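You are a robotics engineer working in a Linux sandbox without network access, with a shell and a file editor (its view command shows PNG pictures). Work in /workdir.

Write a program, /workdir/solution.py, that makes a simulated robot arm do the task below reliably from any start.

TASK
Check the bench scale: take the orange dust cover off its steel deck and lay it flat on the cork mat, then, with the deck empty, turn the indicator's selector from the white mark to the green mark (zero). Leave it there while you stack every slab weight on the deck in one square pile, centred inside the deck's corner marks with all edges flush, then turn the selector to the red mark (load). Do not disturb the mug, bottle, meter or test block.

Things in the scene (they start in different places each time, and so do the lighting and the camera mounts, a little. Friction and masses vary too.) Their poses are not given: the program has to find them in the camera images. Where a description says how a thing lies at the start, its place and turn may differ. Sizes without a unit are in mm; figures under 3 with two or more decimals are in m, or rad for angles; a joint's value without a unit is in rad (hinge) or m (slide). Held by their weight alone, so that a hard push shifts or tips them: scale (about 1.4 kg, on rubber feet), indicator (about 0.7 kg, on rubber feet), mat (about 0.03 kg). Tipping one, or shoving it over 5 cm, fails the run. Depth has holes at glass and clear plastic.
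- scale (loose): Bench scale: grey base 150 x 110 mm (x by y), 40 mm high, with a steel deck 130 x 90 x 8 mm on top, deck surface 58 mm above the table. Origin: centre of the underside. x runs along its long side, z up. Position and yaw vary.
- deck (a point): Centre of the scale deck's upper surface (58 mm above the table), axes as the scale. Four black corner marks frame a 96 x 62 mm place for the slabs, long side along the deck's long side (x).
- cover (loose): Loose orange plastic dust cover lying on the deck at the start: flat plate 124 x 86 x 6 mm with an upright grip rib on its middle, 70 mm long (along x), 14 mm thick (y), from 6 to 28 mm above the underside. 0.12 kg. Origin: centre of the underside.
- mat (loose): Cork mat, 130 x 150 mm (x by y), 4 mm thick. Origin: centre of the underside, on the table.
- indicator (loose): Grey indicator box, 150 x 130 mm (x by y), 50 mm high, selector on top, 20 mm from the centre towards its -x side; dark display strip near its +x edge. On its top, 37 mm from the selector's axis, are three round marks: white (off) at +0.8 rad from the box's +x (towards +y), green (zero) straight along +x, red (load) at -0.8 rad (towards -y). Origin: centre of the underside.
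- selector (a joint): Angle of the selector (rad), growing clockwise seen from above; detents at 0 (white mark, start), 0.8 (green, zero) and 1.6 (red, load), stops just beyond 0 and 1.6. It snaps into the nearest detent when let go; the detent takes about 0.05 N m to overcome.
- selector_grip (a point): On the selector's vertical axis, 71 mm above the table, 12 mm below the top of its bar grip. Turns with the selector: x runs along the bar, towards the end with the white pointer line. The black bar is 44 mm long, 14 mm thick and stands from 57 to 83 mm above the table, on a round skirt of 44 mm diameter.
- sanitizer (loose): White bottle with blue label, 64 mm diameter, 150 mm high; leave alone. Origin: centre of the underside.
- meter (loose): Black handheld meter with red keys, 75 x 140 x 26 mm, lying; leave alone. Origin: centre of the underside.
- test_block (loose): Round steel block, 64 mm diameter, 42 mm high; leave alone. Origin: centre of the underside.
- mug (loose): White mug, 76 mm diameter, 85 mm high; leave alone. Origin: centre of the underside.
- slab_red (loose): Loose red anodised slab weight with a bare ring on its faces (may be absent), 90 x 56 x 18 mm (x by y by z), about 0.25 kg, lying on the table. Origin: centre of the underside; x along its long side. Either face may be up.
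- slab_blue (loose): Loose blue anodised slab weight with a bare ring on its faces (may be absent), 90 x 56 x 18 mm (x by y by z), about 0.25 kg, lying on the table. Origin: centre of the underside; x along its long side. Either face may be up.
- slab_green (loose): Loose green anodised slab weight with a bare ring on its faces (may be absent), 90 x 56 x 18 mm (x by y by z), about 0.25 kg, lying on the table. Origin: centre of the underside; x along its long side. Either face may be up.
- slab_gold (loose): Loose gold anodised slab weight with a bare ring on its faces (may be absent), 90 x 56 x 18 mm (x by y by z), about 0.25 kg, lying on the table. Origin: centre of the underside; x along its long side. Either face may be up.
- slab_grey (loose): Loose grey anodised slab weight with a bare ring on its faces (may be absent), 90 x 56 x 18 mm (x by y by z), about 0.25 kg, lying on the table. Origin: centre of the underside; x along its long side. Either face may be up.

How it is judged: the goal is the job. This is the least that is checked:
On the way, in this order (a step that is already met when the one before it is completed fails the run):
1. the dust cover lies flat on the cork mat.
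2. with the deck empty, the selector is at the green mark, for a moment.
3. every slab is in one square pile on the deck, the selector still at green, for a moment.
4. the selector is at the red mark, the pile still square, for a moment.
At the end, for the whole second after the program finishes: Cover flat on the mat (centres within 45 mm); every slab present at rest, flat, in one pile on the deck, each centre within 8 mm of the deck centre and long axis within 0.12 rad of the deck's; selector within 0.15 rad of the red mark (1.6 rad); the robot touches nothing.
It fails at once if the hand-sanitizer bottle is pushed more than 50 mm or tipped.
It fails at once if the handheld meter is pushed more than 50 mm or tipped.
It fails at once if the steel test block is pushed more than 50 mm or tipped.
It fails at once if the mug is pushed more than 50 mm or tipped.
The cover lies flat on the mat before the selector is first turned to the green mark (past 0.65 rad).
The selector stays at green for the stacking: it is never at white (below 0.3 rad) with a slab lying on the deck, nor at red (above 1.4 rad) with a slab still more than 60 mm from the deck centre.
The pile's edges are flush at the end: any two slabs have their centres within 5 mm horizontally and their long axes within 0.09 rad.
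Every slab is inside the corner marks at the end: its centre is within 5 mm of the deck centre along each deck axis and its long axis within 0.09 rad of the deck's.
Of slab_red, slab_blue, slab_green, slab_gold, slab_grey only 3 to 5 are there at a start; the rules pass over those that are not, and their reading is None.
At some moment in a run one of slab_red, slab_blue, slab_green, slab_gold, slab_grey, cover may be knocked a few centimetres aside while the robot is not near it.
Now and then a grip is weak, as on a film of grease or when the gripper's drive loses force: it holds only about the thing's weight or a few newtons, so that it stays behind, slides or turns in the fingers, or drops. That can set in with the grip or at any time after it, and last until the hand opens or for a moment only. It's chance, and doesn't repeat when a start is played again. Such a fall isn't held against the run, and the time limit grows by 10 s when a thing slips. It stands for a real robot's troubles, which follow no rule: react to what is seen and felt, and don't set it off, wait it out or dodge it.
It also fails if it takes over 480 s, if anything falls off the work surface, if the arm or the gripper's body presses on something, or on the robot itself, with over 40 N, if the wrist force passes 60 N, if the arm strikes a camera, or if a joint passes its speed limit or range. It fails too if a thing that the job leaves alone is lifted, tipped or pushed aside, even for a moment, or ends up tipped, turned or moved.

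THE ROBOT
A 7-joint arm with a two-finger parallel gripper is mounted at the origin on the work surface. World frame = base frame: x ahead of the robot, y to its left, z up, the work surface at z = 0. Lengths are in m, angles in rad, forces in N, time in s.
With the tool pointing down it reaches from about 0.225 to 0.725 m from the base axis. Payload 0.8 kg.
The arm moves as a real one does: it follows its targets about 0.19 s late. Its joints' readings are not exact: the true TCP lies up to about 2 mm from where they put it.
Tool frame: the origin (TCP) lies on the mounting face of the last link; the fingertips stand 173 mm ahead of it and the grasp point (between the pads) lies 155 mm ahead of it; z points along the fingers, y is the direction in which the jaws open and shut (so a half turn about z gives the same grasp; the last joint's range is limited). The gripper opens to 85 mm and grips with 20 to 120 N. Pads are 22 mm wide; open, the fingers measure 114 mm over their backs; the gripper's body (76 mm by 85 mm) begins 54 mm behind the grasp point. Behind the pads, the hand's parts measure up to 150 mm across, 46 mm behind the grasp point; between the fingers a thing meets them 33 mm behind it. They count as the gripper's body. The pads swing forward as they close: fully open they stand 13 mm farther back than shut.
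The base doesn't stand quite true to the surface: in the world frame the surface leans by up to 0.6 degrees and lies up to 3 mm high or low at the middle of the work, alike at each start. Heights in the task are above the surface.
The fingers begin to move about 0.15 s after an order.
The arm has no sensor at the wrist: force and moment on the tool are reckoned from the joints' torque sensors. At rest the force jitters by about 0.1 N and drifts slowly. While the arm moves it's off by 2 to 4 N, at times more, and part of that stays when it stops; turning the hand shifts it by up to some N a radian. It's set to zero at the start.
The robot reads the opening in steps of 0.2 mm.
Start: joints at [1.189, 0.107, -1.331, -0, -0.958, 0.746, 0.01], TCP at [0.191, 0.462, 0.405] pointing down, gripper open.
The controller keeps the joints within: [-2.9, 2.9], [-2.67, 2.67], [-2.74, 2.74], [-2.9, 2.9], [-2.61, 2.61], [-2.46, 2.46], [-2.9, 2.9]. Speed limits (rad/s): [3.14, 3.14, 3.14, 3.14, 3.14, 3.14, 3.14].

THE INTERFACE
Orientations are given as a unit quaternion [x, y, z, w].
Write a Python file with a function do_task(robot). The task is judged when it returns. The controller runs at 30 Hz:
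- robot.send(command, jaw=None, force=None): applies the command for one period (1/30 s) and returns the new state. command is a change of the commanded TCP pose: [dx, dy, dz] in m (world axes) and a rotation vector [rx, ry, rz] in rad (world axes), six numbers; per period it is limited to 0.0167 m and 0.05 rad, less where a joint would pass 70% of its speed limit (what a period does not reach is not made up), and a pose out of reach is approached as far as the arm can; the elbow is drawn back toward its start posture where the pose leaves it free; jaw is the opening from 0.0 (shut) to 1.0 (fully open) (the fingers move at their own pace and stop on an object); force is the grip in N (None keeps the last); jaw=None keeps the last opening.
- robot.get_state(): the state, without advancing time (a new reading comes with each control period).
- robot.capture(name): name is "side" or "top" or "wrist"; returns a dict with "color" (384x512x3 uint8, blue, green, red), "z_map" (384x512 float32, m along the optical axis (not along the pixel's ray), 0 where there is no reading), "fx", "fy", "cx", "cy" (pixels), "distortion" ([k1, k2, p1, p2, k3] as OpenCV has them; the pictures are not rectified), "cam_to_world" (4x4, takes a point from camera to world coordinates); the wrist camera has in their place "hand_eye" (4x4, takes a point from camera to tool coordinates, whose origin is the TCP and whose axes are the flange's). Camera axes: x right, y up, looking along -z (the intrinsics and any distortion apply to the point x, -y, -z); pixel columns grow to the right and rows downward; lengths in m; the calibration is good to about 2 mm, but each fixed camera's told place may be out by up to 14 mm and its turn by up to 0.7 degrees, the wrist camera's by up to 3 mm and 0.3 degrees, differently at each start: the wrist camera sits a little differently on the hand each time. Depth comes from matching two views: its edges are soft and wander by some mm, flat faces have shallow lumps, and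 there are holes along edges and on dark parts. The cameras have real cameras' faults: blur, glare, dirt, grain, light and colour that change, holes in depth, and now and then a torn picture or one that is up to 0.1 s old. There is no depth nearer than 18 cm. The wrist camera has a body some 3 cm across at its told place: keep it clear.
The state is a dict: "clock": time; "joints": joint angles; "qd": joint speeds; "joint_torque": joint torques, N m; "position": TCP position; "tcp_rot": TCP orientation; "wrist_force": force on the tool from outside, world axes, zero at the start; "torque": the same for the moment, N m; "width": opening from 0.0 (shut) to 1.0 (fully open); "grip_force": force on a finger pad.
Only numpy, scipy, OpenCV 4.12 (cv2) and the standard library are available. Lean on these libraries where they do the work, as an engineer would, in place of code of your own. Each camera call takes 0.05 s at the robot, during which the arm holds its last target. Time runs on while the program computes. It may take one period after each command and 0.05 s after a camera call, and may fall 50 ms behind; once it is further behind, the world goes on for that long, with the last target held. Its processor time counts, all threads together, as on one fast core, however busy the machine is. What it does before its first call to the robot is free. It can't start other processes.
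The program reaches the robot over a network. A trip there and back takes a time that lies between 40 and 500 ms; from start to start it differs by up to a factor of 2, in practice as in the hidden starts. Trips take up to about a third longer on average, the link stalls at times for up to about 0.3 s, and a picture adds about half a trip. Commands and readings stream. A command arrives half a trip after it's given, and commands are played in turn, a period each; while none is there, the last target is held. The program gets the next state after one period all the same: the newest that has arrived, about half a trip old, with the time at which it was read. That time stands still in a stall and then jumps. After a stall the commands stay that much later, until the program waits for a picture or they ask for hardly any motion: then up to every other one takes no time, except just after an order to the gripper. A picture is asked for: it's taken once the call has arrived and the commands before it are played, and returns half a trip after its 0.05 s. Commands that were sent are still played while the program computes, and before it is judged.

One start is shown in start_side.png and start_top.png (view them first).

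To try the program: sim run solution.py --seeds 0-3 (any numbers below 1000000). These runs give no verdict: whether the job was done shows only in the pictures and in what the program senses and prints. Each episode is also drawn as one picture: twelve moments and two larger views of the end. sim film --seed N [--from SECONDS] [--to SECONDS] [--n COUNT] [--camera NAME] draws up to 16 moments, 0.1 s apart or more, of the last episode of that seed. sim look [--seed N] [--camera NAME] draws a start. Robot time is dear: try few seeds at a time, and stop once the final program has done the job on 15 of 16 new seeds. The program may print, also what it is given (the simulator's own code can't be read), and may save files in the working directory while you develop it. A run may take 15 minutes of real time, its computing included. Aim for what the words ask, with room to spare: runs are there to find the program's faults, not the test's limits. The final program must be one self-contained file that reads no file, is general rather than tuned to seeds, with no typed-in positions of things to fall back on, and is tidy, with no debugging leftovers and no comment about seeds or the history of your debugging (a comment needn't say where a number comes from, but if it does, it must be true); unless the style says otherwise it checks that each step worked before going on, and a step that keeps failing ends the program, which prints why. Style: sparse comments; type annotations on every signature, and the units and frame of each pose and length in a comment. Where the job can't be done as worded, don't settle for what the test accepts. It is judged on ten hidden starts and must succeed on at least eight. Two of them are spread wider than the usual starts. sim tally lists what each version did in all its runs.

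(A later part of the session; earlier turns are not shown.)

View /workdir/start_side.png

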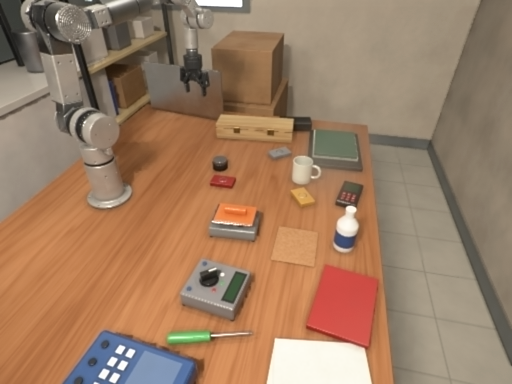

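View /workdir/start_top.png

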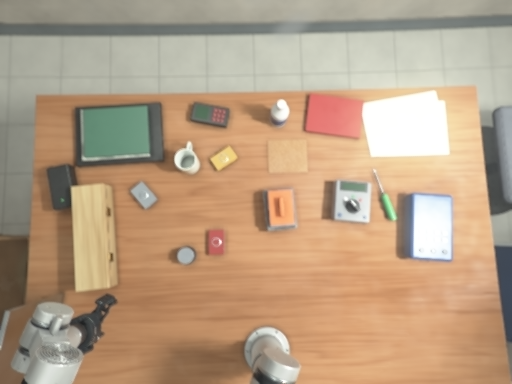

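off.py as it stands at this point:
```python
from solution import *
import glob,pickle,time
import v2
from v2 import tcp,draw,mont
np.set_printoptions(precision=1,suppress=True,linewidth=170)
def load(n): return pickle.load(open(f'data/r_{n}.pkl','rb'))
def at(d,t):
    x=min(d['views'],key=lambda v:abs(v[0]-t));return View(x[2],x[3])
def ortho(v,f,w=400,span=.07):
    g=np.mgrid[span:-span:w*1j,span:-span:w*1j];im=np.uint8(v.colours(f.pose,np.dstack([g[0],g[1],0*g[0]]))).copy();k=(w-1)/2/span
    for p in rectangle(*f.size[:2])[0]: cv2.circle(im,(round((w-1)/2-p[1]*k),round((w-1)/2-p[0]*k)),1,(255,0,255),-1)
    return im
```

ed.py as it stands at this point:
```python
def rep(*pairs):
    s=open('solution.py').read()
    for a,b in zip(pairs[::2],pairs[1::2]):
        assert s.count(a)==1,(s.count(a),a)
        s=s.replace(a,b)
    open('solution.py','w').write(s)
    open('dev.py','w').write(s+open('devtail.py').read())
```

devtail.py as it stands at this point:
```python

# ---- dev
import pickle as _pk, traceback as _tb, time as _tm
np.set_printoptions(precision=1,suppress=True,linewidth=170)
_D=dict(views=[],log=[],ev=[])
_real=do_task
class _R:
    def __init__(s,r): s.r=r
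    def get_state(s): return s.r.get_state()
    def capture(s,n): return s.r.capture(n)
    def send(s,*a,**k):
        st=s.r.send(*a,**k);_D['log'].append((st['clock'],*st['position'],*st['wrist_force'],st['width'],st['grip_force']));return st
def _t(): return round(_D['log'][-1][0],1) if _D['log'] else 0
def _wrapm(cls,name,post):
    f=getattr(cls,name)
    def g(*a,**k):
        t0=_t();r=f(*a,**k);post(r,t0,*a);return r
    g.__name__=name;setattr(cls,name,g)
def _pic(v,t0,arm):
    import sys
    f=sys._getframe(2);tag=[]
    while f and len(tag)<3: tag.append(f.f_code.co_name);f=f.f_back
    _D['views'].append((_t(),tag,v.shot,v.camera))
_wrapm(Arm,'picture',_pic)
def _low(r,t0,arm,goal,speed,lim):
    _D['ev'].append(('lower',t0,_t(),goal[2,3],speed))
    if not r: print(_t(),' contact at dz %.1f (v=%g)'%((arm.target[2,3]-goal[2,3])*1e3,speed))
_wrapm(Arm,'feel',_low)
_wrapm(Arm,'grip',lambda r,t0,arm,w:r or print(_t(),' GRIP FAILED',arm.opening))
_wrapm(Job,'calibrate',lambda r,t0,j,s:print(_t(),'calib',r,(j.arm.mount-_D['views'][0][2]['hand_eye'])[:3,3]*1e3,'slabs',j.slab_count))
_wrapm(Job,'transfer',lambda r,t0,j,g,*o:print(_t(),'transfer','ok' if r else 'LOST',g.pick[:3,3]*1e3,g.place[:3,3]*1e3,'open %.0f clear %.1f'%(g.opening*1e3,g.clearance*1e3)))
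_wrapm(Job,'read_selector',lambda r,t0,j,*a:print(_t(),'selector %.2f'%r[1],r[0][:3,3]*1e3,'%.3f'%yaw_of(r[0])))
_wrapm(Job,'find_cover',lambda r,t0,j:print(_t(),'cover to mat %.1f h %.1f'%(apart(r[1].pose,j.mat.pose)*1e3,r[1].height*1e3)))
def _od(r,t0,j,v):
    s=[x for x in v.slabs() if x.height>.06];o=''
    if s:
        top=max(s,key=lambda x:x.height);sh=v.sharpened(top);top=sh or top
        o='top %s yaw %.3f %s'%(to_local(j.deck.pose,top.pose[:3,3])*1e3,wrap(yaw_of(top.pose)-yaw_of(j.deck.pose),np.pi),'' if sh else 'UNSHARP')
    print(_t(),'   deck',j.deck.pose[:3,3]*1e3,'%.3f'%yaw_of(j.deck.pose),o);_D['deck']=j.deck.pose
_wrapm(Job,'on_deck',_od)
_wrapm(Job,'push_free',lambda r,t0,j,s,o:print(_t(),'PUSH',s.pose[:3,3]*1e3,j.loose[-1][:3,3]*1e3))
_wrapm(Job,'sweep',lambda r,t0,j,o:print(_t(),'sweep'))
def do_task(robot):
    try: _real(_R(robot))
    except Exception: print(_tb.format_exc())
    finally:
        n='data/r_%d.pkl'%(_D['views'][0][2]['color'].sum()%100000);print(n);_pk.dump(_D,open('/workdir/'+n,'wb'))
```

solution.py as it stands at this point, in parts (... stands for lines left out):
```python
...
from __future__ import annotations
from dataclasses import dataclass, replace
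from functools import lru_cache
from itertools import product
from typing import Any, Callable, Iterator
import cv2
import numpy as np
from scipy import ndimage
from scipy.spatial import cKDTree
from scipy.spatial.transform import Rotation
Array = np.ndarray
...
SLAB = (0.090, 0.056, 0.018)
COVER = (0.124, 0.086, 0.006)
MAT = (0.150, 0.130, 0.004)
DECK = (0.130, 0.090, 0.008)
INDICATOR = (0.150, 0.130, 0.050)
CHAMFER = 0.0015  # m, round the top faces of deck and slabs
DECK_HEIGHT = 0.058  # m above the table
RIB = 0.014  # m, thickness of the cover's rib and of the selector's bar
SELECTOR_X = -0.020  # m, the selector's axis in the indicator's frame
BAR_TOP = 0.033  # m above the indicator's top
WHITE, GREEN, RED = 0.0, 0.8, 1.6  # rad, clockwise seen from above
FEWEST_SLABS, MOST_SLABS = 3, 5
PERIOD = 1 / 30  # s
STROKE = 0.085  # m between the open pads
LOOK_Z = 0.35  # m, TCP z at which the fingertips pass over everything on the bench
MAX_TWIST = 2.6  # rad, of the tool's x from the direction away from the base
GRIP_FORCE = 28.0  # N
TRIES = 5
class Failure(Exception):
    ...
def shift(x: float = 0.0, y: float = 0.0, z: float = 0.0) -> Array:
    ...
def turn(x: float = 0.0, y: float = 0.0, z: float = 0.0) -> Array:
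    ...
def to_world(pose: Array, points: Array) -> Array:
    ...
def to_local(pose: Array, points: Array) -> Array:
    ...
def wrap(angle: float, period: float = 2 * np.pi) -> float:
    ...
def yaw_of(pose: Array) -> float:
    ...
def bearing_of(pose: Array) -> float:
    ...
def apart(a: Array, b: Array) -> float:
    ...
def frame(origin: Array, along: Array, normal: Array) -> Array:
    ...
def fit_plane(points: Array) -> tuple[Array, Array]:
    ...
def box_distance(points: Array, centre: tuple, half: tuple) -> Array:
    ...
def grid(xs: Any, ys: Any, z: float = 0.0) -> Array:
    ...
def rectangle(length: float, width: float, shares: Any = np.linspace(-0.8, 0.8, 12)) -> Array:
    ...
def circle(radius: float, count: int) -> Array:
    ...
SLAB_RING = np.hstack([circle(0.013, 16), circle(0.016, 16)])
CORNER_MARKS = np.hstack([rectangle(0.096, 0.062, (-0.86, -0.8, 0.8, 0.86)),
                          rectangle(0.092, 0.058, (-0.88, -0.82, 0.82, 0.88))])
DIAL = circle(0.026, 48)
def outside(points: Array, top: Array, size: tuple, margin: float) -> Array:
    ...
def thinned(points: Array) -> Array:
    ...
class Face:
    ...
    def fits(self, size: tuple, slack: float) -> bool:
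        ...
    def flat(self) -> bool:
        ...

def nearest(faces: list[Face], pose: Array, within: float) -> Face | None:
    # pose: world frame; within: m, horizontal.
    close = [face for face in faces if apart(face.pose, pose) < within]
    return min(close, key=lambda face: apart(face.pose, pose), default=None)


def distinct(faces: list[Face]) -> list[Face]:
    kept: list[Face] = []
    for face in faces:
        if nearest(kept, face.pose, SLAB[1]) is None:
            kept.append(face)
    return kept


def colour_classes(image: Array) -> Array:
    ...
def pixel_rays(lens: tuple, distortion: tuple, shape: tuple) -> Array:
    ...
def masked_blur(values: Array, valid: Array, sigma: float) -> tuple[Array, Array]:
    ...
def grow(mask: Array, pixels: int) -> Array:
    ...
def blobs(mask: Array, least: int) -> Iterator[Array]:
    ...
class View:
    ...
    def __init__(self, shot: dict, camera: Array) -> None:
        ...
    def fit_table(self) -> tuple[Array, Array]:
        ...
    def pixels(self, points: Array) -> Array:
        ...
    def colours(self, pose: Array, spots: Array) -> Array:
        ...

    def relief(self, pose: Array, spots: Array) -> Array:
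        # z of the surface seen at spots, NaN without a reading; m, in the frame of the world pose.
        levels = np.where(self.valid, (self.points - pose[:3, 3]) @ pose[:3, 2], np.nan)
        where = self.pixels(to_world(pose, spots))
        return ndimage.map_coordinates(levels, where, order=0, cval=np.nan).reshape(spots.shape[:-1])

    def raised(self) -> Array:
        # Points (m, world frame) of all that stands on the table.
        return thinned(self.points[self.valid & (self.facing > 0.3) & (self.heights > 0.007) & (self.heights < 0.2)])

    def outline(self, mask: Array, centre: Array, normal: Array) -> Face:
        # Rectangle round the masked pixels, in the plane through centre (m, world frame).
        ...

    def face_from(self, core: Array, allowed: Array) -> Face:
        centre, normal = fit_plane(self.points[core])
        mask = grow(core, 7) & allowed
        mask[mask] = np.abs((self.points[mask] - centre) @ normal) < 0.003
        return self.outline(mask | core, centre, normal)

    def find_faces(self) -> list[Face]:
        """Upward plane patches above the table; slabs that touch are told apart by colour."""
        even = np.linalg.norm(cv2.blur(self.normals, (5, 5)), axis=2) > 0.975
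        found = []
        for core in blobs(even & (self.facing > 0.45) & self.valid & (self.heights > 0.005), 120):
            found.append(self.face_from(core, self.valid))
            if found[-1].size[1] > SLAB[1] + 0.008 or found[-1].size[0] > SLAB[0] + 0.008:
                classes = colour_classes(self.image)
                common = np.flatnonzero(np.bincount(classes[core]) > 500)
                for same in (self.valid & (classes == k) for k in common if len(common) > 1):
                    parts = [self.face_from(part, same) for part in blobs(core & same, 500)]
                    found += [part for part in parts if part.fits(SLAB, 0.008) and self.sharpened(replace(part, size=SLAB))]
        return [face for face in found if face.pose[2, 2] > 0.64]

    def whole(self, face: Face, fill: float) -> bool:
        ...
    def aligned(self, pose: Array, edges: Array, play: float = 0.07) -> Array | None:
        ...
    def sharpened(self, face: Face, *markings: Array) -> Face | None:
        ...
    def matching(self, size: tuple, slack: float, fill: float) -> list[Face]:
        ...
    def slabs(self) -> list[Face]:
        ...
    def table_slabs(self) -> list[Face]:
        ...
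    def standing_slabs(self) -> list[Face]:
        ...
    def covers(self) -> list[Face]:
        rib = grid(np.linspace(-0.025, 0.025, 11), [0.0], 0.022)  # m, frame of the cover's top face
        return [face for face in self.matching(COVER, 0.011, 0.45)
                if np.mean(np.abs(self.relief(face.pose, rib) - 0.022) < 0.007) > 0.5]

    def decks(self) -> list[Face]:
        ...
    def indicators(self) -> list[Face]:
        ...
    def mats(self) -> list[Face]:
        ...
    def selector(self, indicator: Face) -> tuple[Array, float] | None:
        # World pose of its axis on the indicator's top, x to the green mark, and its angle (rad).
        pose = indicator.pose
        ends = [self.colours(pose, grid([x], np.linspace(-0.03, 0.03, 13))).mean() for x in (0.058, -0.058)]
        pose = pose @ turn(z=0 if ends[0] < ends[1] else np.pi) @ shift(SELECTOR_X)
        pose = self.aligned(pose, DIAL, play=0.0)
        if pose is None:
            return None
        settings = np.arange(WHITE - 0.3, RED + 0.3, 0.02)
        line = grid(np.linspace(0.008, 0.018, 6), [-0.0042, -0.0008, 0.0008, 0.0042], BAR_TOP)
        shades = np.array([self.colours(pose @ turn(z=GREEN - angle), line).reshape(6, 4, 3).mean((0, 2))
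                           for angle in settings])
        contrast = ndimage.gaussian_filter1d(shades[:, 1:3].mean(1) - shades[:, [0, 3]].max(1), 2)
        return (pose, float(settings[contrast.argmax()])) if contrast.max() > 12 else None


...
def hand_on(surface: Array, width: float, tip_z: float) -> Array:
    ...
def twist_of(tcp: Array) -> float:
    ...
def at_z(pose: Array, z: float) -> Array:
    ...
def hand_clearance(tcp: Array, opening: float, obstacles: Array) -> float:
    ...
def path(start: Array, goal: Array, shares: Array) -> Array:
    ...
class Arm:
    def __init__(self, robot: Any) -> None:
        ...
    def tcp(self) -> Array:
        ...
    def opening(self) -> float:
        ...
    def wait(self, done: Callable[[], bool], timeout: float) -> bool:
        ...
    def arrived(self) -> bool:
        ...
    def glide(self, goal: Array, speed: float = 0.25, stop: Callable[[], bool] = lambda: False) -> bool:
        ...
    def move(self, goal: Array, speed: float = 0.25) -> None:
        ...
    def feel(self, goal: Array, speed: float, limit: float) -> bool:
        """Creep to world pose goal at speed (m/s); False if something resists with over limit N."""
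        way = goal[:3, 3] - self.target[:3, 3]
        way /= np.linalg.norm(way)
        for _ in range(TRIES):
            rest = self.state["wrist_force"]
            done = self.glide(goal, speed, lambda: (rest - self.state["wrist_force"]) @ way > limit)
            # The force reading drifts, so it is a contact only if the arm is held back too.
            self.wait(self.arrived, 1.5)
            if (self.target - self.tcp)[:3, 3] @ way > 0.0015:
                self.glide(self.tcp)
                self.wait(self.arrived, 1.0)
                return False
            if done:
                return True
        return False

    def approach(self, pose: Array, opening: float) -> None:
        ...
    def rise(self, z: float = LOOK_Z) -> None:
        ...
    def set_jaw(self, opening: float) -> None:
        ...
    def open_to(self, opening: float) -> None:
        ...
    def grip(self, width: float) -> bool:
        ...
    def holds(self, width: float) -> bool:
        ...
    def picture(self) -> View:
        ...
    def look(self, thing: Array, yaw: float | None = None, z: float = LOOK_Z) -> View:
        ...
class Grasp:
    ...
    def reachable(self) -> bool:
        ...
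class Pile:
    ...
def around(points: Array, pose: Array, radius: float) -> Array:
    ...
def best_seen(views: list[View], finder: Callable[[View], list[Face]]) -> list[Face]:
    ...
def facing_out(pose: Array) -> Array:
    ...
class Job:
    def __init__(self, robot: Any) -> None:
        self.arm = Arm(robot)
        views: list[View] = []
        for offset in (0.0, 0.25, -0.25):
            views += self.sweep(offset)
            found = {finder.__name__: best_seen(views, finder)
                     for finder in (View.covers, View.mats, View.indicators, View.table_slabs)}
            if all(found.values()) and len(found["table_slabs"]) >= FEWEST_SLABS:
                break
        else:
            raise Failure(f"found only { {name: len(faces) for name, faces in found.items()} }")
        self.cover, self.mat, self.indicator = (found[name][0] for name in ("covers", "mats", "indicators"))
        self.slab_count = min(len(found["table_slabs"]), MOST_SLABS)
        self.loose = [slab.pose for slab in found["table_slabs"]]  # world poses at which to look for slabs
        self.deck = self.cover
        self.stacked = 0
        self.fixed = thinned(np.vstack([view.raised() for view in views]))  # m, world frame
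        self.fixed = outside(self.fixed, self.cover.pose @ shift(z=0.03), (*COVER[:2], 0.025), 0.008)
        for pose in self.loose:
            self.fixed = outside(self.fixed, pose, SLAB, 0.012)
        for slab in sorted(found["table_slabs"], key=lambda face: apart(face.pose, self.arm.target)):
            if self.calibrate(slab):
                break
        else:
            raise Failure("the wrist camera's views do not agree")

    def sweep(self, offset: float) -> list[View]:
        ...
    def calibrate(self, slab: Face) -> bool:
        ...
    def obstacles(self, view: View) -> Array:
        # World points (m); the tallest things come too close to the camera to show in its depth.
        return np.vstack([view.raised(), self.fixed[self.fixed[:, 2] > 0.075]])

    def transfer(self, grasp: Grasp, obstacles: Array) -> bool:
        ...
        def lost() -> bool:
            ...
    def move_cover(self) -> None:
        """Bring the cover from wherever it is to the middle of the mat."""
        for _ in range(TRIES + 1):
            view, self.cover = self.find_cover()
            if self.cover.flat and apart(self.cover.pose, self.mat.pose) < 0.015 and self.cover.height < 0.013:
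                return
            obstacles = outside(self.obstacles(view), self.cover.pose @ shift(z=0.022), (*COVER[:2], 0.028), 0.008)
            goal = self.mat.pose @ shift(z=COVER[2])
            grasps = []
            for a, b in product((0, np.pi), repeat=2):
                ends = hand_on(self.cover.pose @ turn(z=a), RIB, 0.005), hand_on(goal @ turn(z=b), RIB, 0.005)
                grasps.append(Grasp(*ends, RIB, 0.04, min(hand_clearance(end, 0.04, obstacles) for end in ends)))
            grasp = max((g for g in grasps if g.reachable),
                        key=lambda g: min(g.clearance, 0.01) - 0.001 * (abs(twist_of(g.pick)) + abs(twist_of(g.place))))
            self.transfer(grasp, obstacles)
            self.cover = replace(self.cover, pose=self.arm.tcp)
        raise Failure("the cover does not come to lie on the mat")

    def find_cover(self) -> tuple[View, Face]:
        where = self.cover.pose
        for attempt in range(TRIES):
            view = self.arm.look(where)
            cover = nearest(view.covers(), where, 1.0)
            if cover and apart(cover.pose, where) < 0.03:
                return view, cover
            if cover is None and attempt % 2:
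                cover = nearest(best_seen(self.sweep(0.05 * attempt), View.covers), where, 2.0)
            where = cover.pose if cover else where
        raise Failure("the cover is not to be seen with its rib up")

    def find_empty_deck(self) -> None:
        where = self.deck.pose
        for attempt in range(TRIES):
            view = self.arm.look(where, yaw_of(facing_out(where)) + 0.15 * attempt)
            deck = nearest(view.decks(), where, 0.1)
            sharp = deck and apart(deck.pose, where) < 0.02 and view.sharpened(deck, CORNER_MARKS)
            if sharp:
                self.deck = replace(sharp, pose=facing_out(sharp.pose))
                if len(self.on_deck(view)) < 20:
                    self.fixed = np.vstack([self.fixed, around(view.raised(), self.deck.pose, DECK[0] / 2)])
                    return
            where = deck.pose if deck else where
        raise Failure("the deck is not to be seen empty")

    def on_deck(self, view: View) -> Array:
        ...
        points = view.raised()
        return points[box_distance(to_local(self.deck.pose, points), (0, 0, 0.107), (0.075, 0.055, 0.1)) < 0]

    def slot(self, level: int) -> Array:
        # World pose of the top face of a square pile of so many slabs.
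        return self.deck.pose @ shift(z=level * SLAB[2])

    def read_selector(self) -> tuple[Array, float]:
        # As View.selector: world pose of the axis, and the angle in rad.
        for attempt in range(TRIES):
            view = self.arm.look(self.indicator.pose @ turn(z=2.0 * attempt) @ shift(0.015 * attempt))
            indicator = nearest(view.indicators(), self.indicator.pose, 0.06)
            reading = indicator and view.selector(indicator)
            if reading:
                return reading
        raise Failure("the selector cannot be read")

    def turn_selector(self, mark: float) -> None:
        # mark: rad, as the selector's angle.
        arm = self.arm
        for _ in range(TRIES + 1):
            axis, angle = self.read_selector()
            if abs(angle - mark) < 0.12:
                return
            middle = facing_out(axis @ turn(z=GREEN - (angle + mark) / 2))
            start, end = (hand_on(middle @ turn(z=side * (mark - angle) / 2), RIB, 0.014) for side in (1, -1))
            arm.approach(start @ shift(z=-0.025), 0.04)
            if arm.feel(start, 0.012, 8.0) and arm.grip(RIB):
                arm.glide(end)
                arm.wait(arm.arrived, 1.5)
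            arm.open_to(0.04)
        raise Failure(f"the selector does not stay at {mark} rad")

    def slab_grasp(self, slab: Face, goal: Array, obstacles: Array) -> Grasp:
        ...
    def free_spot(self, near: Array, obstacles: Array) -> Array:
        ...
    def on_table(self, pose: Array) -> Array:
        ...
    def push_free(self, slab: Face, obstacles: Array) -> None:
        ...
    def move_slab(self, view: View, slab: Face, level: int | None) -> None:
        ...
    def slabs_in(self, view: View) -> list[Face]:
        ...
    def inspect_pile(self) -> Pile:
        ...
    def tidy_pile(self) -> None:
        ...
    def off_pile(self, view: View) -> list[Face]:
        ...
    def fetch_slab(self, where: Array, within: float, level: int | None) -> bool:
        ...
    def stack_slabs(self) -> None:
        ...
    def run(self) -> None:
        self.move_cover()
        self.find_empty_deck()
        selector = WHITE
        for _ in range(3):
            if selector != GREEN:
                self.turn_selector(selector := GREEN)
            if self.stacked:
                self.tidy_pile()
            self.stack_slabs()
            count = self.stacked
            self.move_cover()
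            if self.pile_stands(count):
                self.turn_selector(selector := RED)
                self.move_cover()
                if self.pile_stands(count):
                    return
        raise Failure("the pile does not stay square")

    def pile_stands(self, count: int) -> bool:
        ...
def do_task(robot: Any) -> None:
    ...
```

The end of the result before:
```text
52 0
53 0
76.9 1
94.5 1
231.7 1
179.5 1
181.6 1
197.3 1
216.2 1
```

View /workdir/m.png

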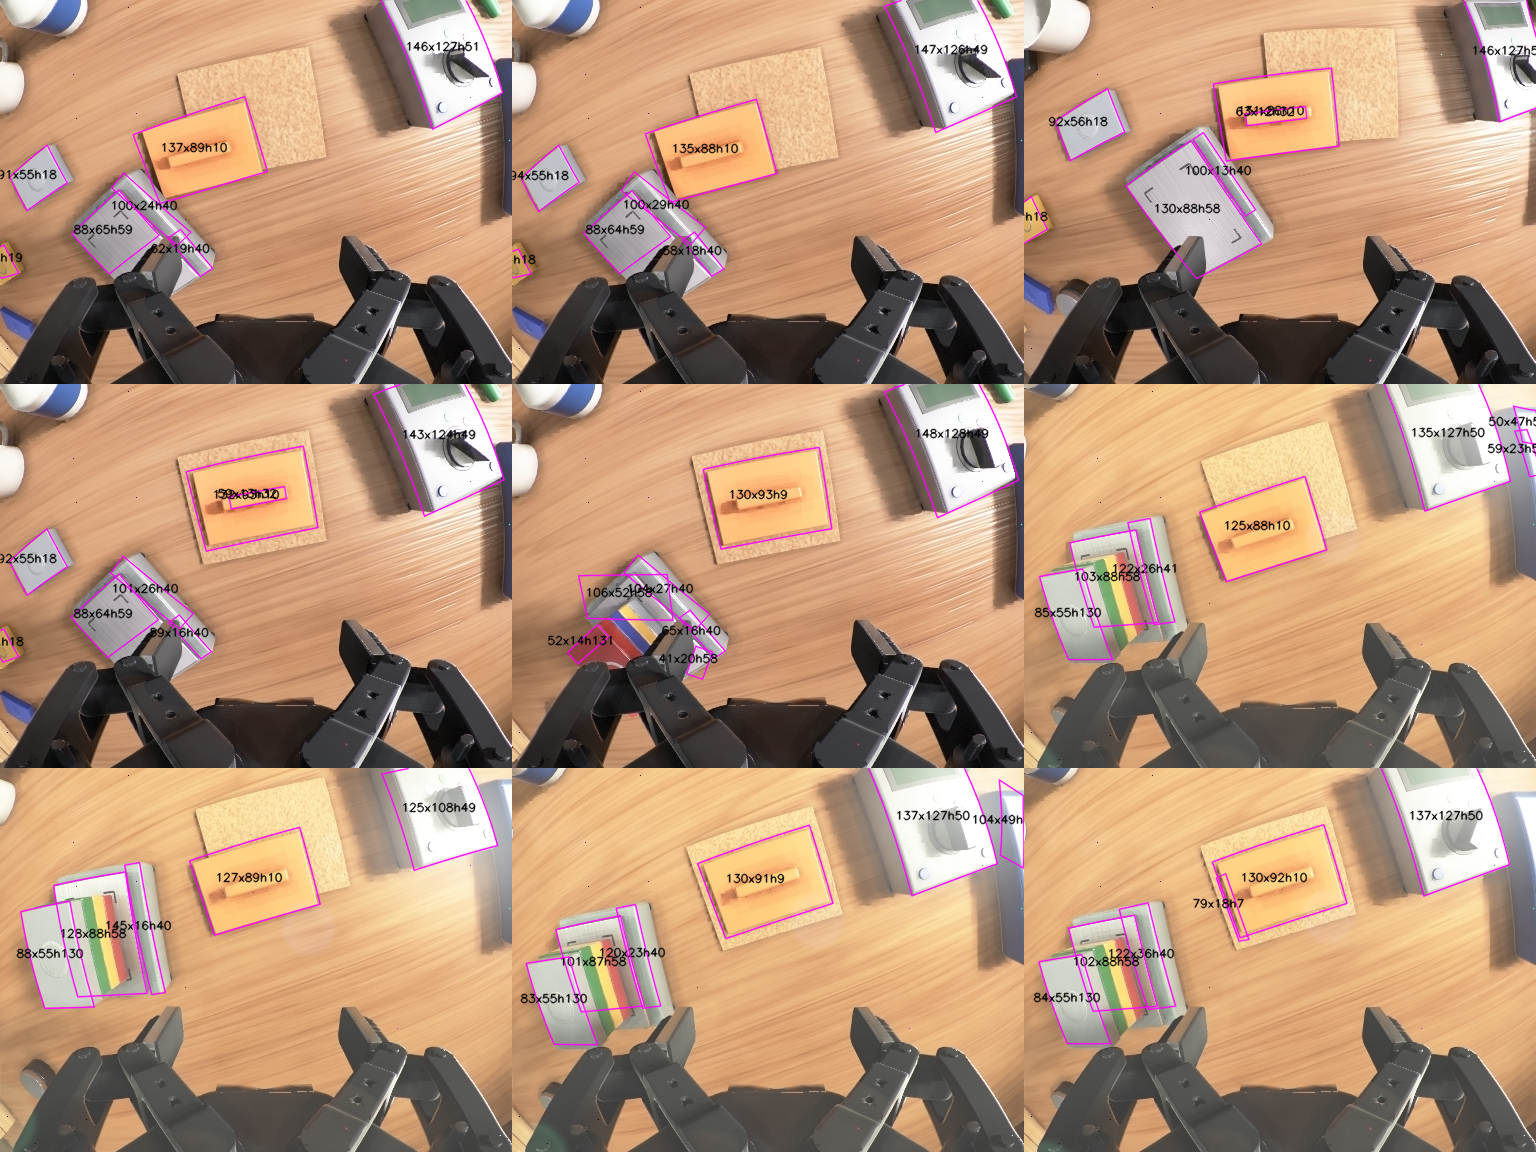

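```bash
cd /workdir; sim film --seed 3 --from 47.5 --to 52 --n 12 --camera side
```

```text
picture: /workdir/pics/part_0_3.png
```

View /workdir/pics/part_0_3.png

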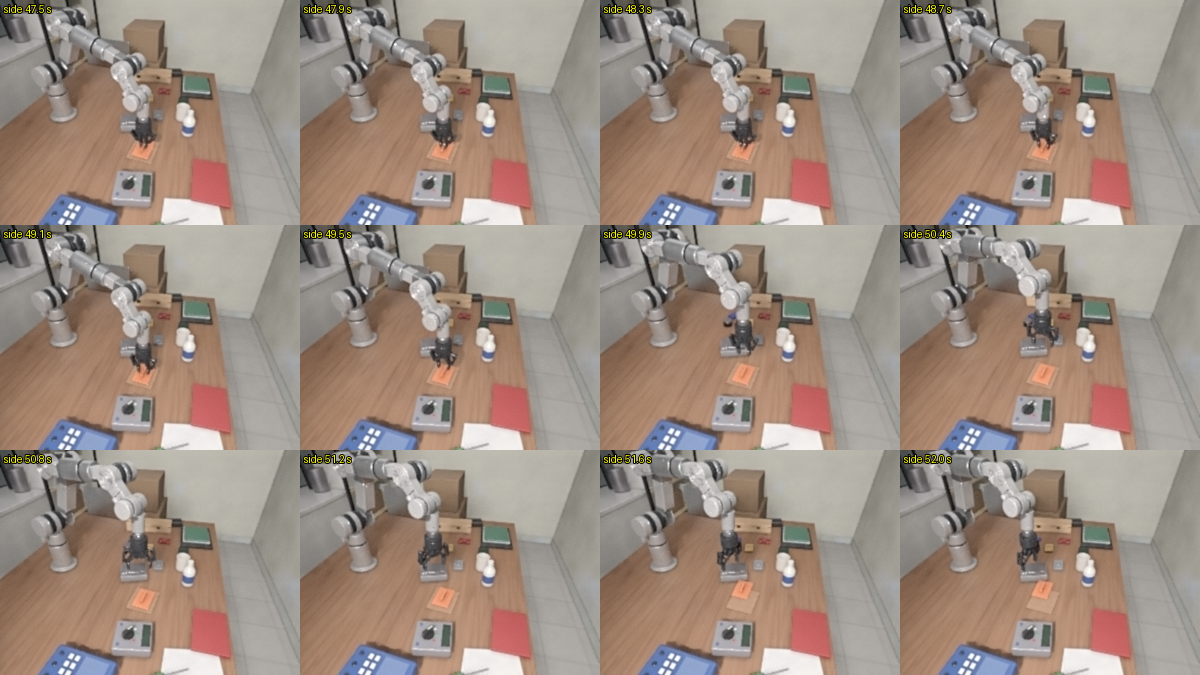

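```bash
cd /workdir; python3 - <<'E'
from ed import rep
s=open('solution.py').read()
def between(a,b): return s[s.index(a):s.index(b)]
rep(between('        centre, normal = fit_plane(self.points[core])','    def find_faces'),'''        points = self.points[core]
        centre, normal = fit_plane(points)
        for _ in range(3):
            gaps = np.abs((points - centre) @ normal)
            centre, normal = fit_plane(points[gaps <= np.percentile(gaps, 70)])
        mask = grow(core, 7) & allowed
        mask[mask] = (np.abs((self.points[mask] - centre) @ normal) < 0.0025) & (np.abs(self.normals[mask] @ normal) > 0.4)
        mask = max(blobs(grow(~grow(~mask, 1), 1), 50), key=np.count_nonzero, default=core)
        return self.outline(mask, centre, normal)

''',
between('        ends = [self.colours(pose','        pose = self.aligned(pose, DIAL'),'''        span = np.linspace(-0.015, 0.015, 9)
        bare = [np.mean(np.abs(self.relief(pose, grid(span + x, span))) < 0.003) for x in (SELECTOR_X, -SELECTOR_X)]
        pose = pose @ turn(z=0 if bare[0] < bare[1] else np.pi) @ shift(SELECTOR_X)
        self.bare = bare
''','        return (pose, float(settings','        self.contrast = contrast\n        return (pose, float(settings',
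'self.matching(COVER, 0.011','self.matching(COVER, 0.015',
'nearest(kept, face.pose, SLAB[1])','nearest(kept, face.pose, 0.09)',
'''def distinct(faces: list[Face]) -> list[Face]:
''','''def distinct(faces: list[Face]) -> list[Face]:
    # Faces under 0.09 m apart may be one thing, knocked aside between two pictures.
''')
E
cat > v4.py <<'E'
from off import *
import sys
for n in sys.argv[1:]:
  d=load(n);print(n);S=[]
  for t,tag,sh,cam in d['views']:
    v=View(sh,cam);o=''
    for c in v.covers(): o+=f' cover {c.pose[:2,3]*1e3} {np.array(nearest([f for f in v.faces if f.fits(COVER,.02)],c.pose,.01).size)*1e3} h{c.height*1e3:.1f}'
    if 'read_selector' in tag and v.indicators():
        r=v.selector(v.indicators()[0]);c=v.contrast;k=c.argmax();o+=f' SEL {r and round(r[1],2)} dial {v.score:.2f} bare {np.array(v.bare)} contrast {c.max():.0f} other {np.delete(c,np.arange(max(k-15,0),min(k+15,len(c)))).max():.0f}'
    S+=[f.size for f in v.faces if abs(f.height-.018)<.002 and f.fits(SLAB,.014) and v.whole(f,.75)]
    if o and 'sweep' not in tag:print(t,tag[1],o)
  print(np.percentile(S,[0,5,50,95,100],axis=0).T*1e3)
E
python3 v4.py 6817 77670 20984
```

```text
6817
32.7 find_cover  cover [511.3 -22.2] [124.2  85.6] h64.1
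49.0 find_cover  cover [ 529.1 -232.4] [124.3  86.7] h9.9
51.4 find_empty_deck  cover [ 528.3 -232.3] [124.8  85.4] h9.7
54.5 read_selector  SEL 0.02 dial 0.82 bare [1. 0.] contrast 145 other -1
66.8 read_selector  SEL 0.8 dial 0.80 bare [1. 0.] contrast 137 other -6
86.2 inspect_pile  cover [ 500.4 -198. ] [123.8  85.3] h9.8
100.3 inspect_pile  cover [ 499.9 -198. ] [125.5  86. ] h9.8
120.3 inspect_pile  cover [ 500.5 -197.8] [125.5  85.6] h9.7
138.2 inspect_pile  cover [ 500.7 -197.2] [126.1  85.5] h9.7
158.1 inspect_pile  cover [ 500.3 -198.2] [124.7  86. ] h9.8
179.7 find_cover  cover [ 501.3 -197.7] [122.6  85.8] h9.8
181.6 find_cover  cover [ 501.2 -197.2] [124.4  86.4] h9.9
197.3 find_cover  cover [ 528.8 -231.9] [125.   87.3] h9.9
199.8 inspect_pile  cover [ 527.9 -231.2] [126.1  86.8] h9.7
202.9 read_selector  SEL 0.8 dial 0.83 bare [1. 0.] contrast 136 other -3
213.9 read_selector  SEL 1.58 dial 0.88 bare [1. 0.] contrast 139 other 0
216.2 find_cover  cover [ 529.2 -231.8] [124.5  87.3] h9.9
218.5 inspect_pile  cover [ 527. -232.] [127.   86.2] h9.7
[[83.3 84.8 87.8 90.6 91.9]
 [49.4 50.4 53.6 56.1 56.2]]
77670
34.5 find_cover  cover [450.2  -9.2] [124.1  86.3] h64.4
52.2 find_cover  cover [ 531.5 -116.2] [126.3  86.6] h9.9
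53.2 find_cover  cover [ 531.8 -115.7] [125.6  86.4] h9.9
76.9 find_cover  cover [ 531.9 -116.5] [124.5  85.9] h9.9
94.5 find_cover  cover [ 552.3 -187. ] [125.6  87.8] h9.9
97.0 find_empty_deck  cover [ 551.4 -188.8] [128.  88.] h9.8
100.2 read_selector  SEL 0.02 dial 0.85 bare [0. 1.] contrast 147 other 2
113.4 read_selector  SEL 0.8 dial 0.87 bare [0. 1.] contrast 138 other -5
117.2 fetch_slab  cover [ 550.9 -189.6] [126.8  86.6] h9.9
134.5 inspect_pile  cover [ 552.  -189.6] [127.2  87.8] h9.9
154.4 inspect_pile  cover [ 552.6 -187.3] [128.   88.9] h9.8
175.6 inspect_pile  cover [ 551.8 -188.5] [127.1  88.5] h9.8
187.3 inspect_pile  cover [ 552.5 -188.4] [127.1  88. ] h9.8
207.8 inspect_pile  cover [ 552.  -189.7] [128.2  88.2] h9.8
231.7 find_cover  cover [ 551.6 -186.6] [126.   87.7] h9.9
234.2 inspect_pile  cover [ 551.5 -187.4] [126.9  87.3] h9.9
237.6 read_selector  SEL 0.78 dial 0.88 bare [0. 1.] contrast 137 other -5
249.5 read_selector  SEL 1.6 dial 0.88 bare [0. 1.] contrast 140 other 1
252.2 find_cover  cover [ 552.2 -187. ] [125.   87.4] h9.9
254.7 inspect_pile  cover [ 551.9 -188.5] [127.1  87.8] h9.9
[[84.  85.2 87.6 91.1 92.5]
 [49.6 50.8 53.7 56.1 57.5]]
20984
30.7 find_cover  cover [520.8 -88.8] [123.8  86.1] h64.1
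46.6 find_cover  cover [ 651.8 -269.9] [125.4  87. ] h9.9
51.2 read_selector  SEL 0.0 dial 0.80 bare [1. 0.] contrast 129 other 0
61.8 read_selector  SEL 0.8 dial 0.79 bare [1. 0.] contrast 131 other -6
166.8 find_cover  cover [ 651.  -270.5] [124.1  87.5] h9.8
171.3 read_selector  SEL 0.8 dial 0.81 bare [1. 0.] contrast 132 other -4
182.0 read_selector  SEL 1.6 dial 0.84 bare [1. 0.] contrast 136 other 3
184.2 find_cover  cover [ 651.6 -269.6] [125.   87.4] h9.9
[[82.5 84.1 87.2 89.3 90.8]
 [50.9 52.2 54.4 57.6 58.2]]
```

```bash
cd /workdir; python3 - <<'E'
from ed import rep
s=open('solution.py').read()
def between(a,b): return s[s.index(a):s.index(b)]
rep('        return self.outline(mask, centre, normal)\n','''        face = self.outline(mask, centre, normal)
        return replace(face, size=tuple(side + 0.002 for side in face.size))  # soft depth edges take 1 mm a side
''',
'    def raised(self)','''    def sees_through(self, points: Array) -> Array:
        # Which world points (m) lie in space that the picture shows to be empty.
        depth = np.where(self.valid, -to_local(self.camera, self.points)[..., 2], 0)
        beyond = ndimage.map_coordinates(ndimage.minimum_filter(depth, 11), self.pixels(points), order=0)
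        ahead = -to_local(self.camera, points)[:, 2]
        return (ahead > 0.05) & (beyond > ahead + 0.01)

    def raised(self)''',
'''        return np.vstack([view.raised(), self.fixed[''','''        self.fixed = self.fixed[~view.sees_through(self.fixed)]
        return np.vstack([view.raised(), self.fixed[''',
between('    def read_selector','        for attempt in range(TRIES):\n            view = self.arm.look(self.indicator'),'    def read_selector(self) -> None:\n',
'shift(0.015 * attempt)','shift(0.012 * attempt)',
'                return reading\n','                self.axis, self.angle = reading\n                return\n',
between('        for _ in range(TRIES + 1):\n            axis, angle','            arm.approach(start'),'''        for _ in range(TRIES):
            if abs(self.angle - mark) < 0.12:
                return
            middle = facing_out(self.axis @ turn(z=GREEN - (self.angle + mark) / 2))
            start, end = (hand_on(middle @ turn(z=side * (mark - self.angle) / 2), RIB, 0.014) for side in (1, -1))
''',
'''            arm.open_to(0.04)
        raise Failure(f"the selector does not stay at {mark} rad")''','''            arm.open_to(0.04)
            self.read_selector()
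        if abs(self.angle - mark) >= 0.12:
            raise Failure(f"the selector does not stay at {mark} rad")''',
'        self.stacked = 0\n        self.fixed','        self.axis, self.angle = self.indicator.pose, WHITE  # the selector\'s world pose and angle (rad)\n        self.stacked = 0\n        self.fixed',
between('        selector = WHITE\n','            if self.stacked:\n'),'''        self.read_selector()
        for _ in range(3):  # anything may be knocked aside, so each turn of the selector follows a fresh look
            self.move_cover()
            self.turn_selector(GREEN)
''','selector := RED','RED','contrast.max() > 12','contrast.max() > 20')
t=open('devtail.py').read().replace("""'selector %.2f'%r[1],r[0][:3,3]*1e3,'%.3f'%yaw_of(r[0])""","""'selector %.2f'%j.angle,j.axis[:3,3]*1e3""")
open('devtail.py','w').write(t);rep()
E
cat > stage.py <<'E'

def _put(j, goal):
    where=j.loose.pop();v=j.arm.look(where);s=nearest(j.off_pile(v),where,.2);s=v.sharpened(s) or s
    obs=outside(j.obstacles(v),s.pose,SLAB,.005);g=j.slab_grasp(s,goal,obs);j.transfer(g,obs);j.loose.append(goal);print('--- staged')
def _fix(j):
    n=j.stacked
    for _ in range(5):
        if j.fetch_slab(j.loose.pop(),.2,j.stacked+1): j.tidy_pile()
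        else: print('nothing there')
        if j.stacked>n: return
def _stageA(j):
    v,c=j.find_cover();p=facing_out(c.pose)
    j.transfer(Grasp(hand_on(p,RIB,.005),hand_on(p@shift(-.085,0.01,.004),RIB,.005),RIB,.04,1),np.zeros((0,3)));print('--- staged cover')
    j.move_cover();j.find_empty_deck();j.read_selector();j.turn_selector(GREEN)
    j.loose.sort(key=lambda pose: -apart(pose, j.deck.pose));D=j.deck.pose
    _put(j,D@shift(-.075,0,.04)@turn(z=.3));_fix(j)
    _put(j,D@shift(-.072,0,.045)@turn(z=1.45));_fix(j)
    _put(j,D@shift(-.01,.036,.075)@turn(z=.25));_fix(j)
Job.run=_stageA
E
cat dev.py stage.py > dev2.py; sim run dev2.py --seeds 5
```

```text
seed 5: ran (204.31 s, 4.93 s of it while the program computed)
  peaks (forces smoothed over 0.04 s; joint_speed as a share of its limit): {'wrist_N': 6.02, 'joint_speed': 0.42}
  printed:
    18.4 sweep
    27.2 calib True [-2.2 -1.5 -0. ] slabs 4
    30.8 cover to mat 204.0 h 64.3
    41.9 transfer ok [539.1 -38.6 239.3] [456.2 -17.3 243.4] open 40 clear 1000.0
    --- staged cover
    61.6 sweep
    65.7 cover to mat 306.0 h 5.9
    78.5 transfer ok [399.4 -32.4 180.3] [ 647.2 -211.3  184. ] open 40 clear 37.8
    81.4 cover to mat 1.1 h 9.9
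    83.5    deck [536.8 -37.1  55.5] -0.094 
    86.3 selector 0.02 [ 380.9 -380.5   44.4]
    99.0 selector 0.82 [ 381.  -380.4   44.4]
    115.4 transfer ok [707.3  96.7 172.2] [461.8 -32.1 250.5] open 74 clear 26.6
    --- staged
    131.2 transfer ok [373.4 -45.2 169.5] [536.5 -38.9 228.6] open 74 clear 51.2
    133.0    deck [536.9 -36.6  55.5] -0.094 top [-0.  -0.1 18.1] yaw 0.005 
    148.1 transfer ok [436.6 253.8 172.2] [464.8 -32.5 255.5] open 74 clear 26.9
    --- staged
    166.8 transfer ok [349.1 -13.6 169.7] [536.5 -38.7 246.6] open 74 clear 44.3
    168.6    deck [537.1 -36.9  55.5] -0.096 top [ 0.5  0.7 36.2] yaw -0.029 
    184.3 transfer ok [570.  277.1 172.7] [529.8  -2.8 286. ] open 74 clear 62.9
    --- staged
    200.3 transfer ok [535.  103.2 171.3] [536.7 -39.2 264.6] open 74 clear 21.0
    202.1    deck [536.8 -37.1  55.5] -0.096 top [ 0.9  0.6 54. ] yaw 0.000 
    Done: cover on the mat, 3 slabs stacked, selector at red.
    data/r_55786.pkl
seed 5 drawn, picture: /workdir/pics/film_9_5.png
1 run
```

```bash
cd /workdir; python3 - <<'E'
s=open('stage.py').read()
s=s[:s.index('def _stageA')]+'''
def _shove(j,a,b):
    j.arm.rise();j.arm.approach(a,0.);j.arm.glide(b,.02);j.arm.wait(j.arm.arrived,1);j.arm.glide(a,.05);j.arm.rise();print('--- shoved')
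def _stageB(j):
    v,c=j.find_cover();p=facing_out(c.pose)
    j.transfer(Grasp(hand_on(p,RIB,.005),hand_on(p@shift(-.114,0.0,-.024)@turn(y=-.56),RIB,.005),RIB,.04,1),np.zeros((0,3)));print('--- staged cover')
    j.cover=replace(c,pose=p@shift(-.1))
    j.move_cover();j.find_empty_deck()
    j.loose.sort(key=lambda pose: -apart(pose, j.deck.pose));D=j.deck.pose;T=D@shift(z=-.058)
    _put(j,T@shift(-.106,0,.043)@turn(y=-.66));_fix(j)
    _put(j,T@shift(-.135,0,.018)@turn(z=np.pi/2))
    _shove(j,hand_on(T@shift(-.185),0,.005),hand_on(T@shift(-.144),0,.005));j.loose[-1]=T@shift(-.105);_fix(j)
    _put(j,T@shift(-.108,0,.048)@turn(z=-np.pi/2)@turn(x=.8));_fix(j)
    _shove(j,hand_on(D@shift(-.07),0,.022),hand_on(D@shift(-.032,.004),0,.022))
    j.tidy_pile();j.stack_slabs()
Job.run=_stageB
'''
open('stage.py','w').write(s)
E
cat dev.py stage.py > dev2.py; sim run dev2.py --seeds 6
```

```text
seed 6: ran (249.8 s, 5.43 s of it while the program computed)
  peaks (forces smoothed over 0.04 s; joint_speed as a share of its limit): {'wrist_N': 12.33, 'joint_speed': 0.44}
  printed:
    20.0 sweep
    29.3 calib True [-0.6 -1.7 -0. ] slabs 3
    33.3 cover to mat 233.2 h 64.7
    46.1 transfer ok [550.3  -4.7 240.9] [342.2   6.2 189.5] open 40 clear 1000.0
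    --- staged cover
    48.6 cover to mat 314.5 h 31.8
    63.1  contact at dz 2.4 (v=0.008)
    64.1 transfer ok [343.   11.7 186.5] [ 653.6 -214.2  183.5] open 40 clear 50.3
    67.2 cover to mat 5.6 h 9.9
    69.8    deck [553.8  -4.5  57. ] -0.093 
    87.2 transfer ok [678.5 117.  173. ] [353.4  13.  164.4] open 74 clear 24.0
    --- staged
    102.4 transfer ok [431.7   7.  171.2] [553.5  -6.3 230.1] open 74 clear 21.3
    104.4    deck [553.8  -4.5  57. ] -0.097 top [-0.1  0.4 18.2] yaw 0.010 
    122.7 transfer ok [612.  329.4 174.3] [419.2   6.8 172. ] open 74 clear 29.0
    --- staged
    --- shoved
    145.5 PUSH [448.8   5.1  16. ] [455.3  95.   -0.1]
    146.8    deck [553.6  -4.4  57. ] -0.099 top [ 0.1  0.2 18. ] yaw 0.014 
    163.8 transfer ok [454.2  93.  171.9] [553.3  -6.4 248.1] open 74 clear 15.4
    165.8    deck [553.3  -4.4  57. ] -0.093 top [-0.7  0.7 36.3] yaw -0.004 
    184.6 transfer ok [360.3 296.2 173. ] [335.3  14.8 154.9] open 74 clear 89.9
    --- staged
    202.7 PUSH [451.4   4.8  15.9] [459.6  94.6  -0.1]
    204.1    deck [553.7  -4.4  57. ] -0.091 top [-1.1  0.7 36.1] yaw -0.003 
    221.4 transfer ok [459.1  92.9 171.7] [553.3  -6.7 266.1] open 74 clear 14.9
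    223.2    deck [552.9  -4.4  57. ] -0.087 top [-0.5  0.7 54.2] yaw 0.000 
    --- shoved
    231.9    deck [552.9  -4.4  57. ] -0.087 top [24.6  2.9 54. ] yaw -0.015 
    243.4 transfer ok [577.4  -5.9 266.2] [552.5  -6.7 266.1] open 74 clear 35.5
    245.2    deck [553.4  -4.2  57. ] -0.093 top [-0.7  0.2 54.2] yaw 0.014 
    Stopped: there is no room to grip a slab or to push it free.
    data/r_71113.pkl
seed 6 drawn, picture: /workdir/pics/film_10_6.png
1 run
```

```bash
cd /workdir; python3 - <<'E'
from off import *
ims=[];d=load(71113)
for t in (48.6,134,187,231.9,245.2,249):
    v=at(d,t);ims.append(draw(v,v.slabs()+v.standing_slabs()+v.covers(),1.3))
print([(x[0],x[1][1]) for x in d['views'][-5:]])
mont(ims,3)
E
```

View /workdir/m.png

```text
[(206.4, 'fetch_slab'), (223.2, 'inspect_pile'), (231.9, 'inspect_pile'), (245.2, 'inspect_pile'), (247.2, 'fetch_slab')]
```

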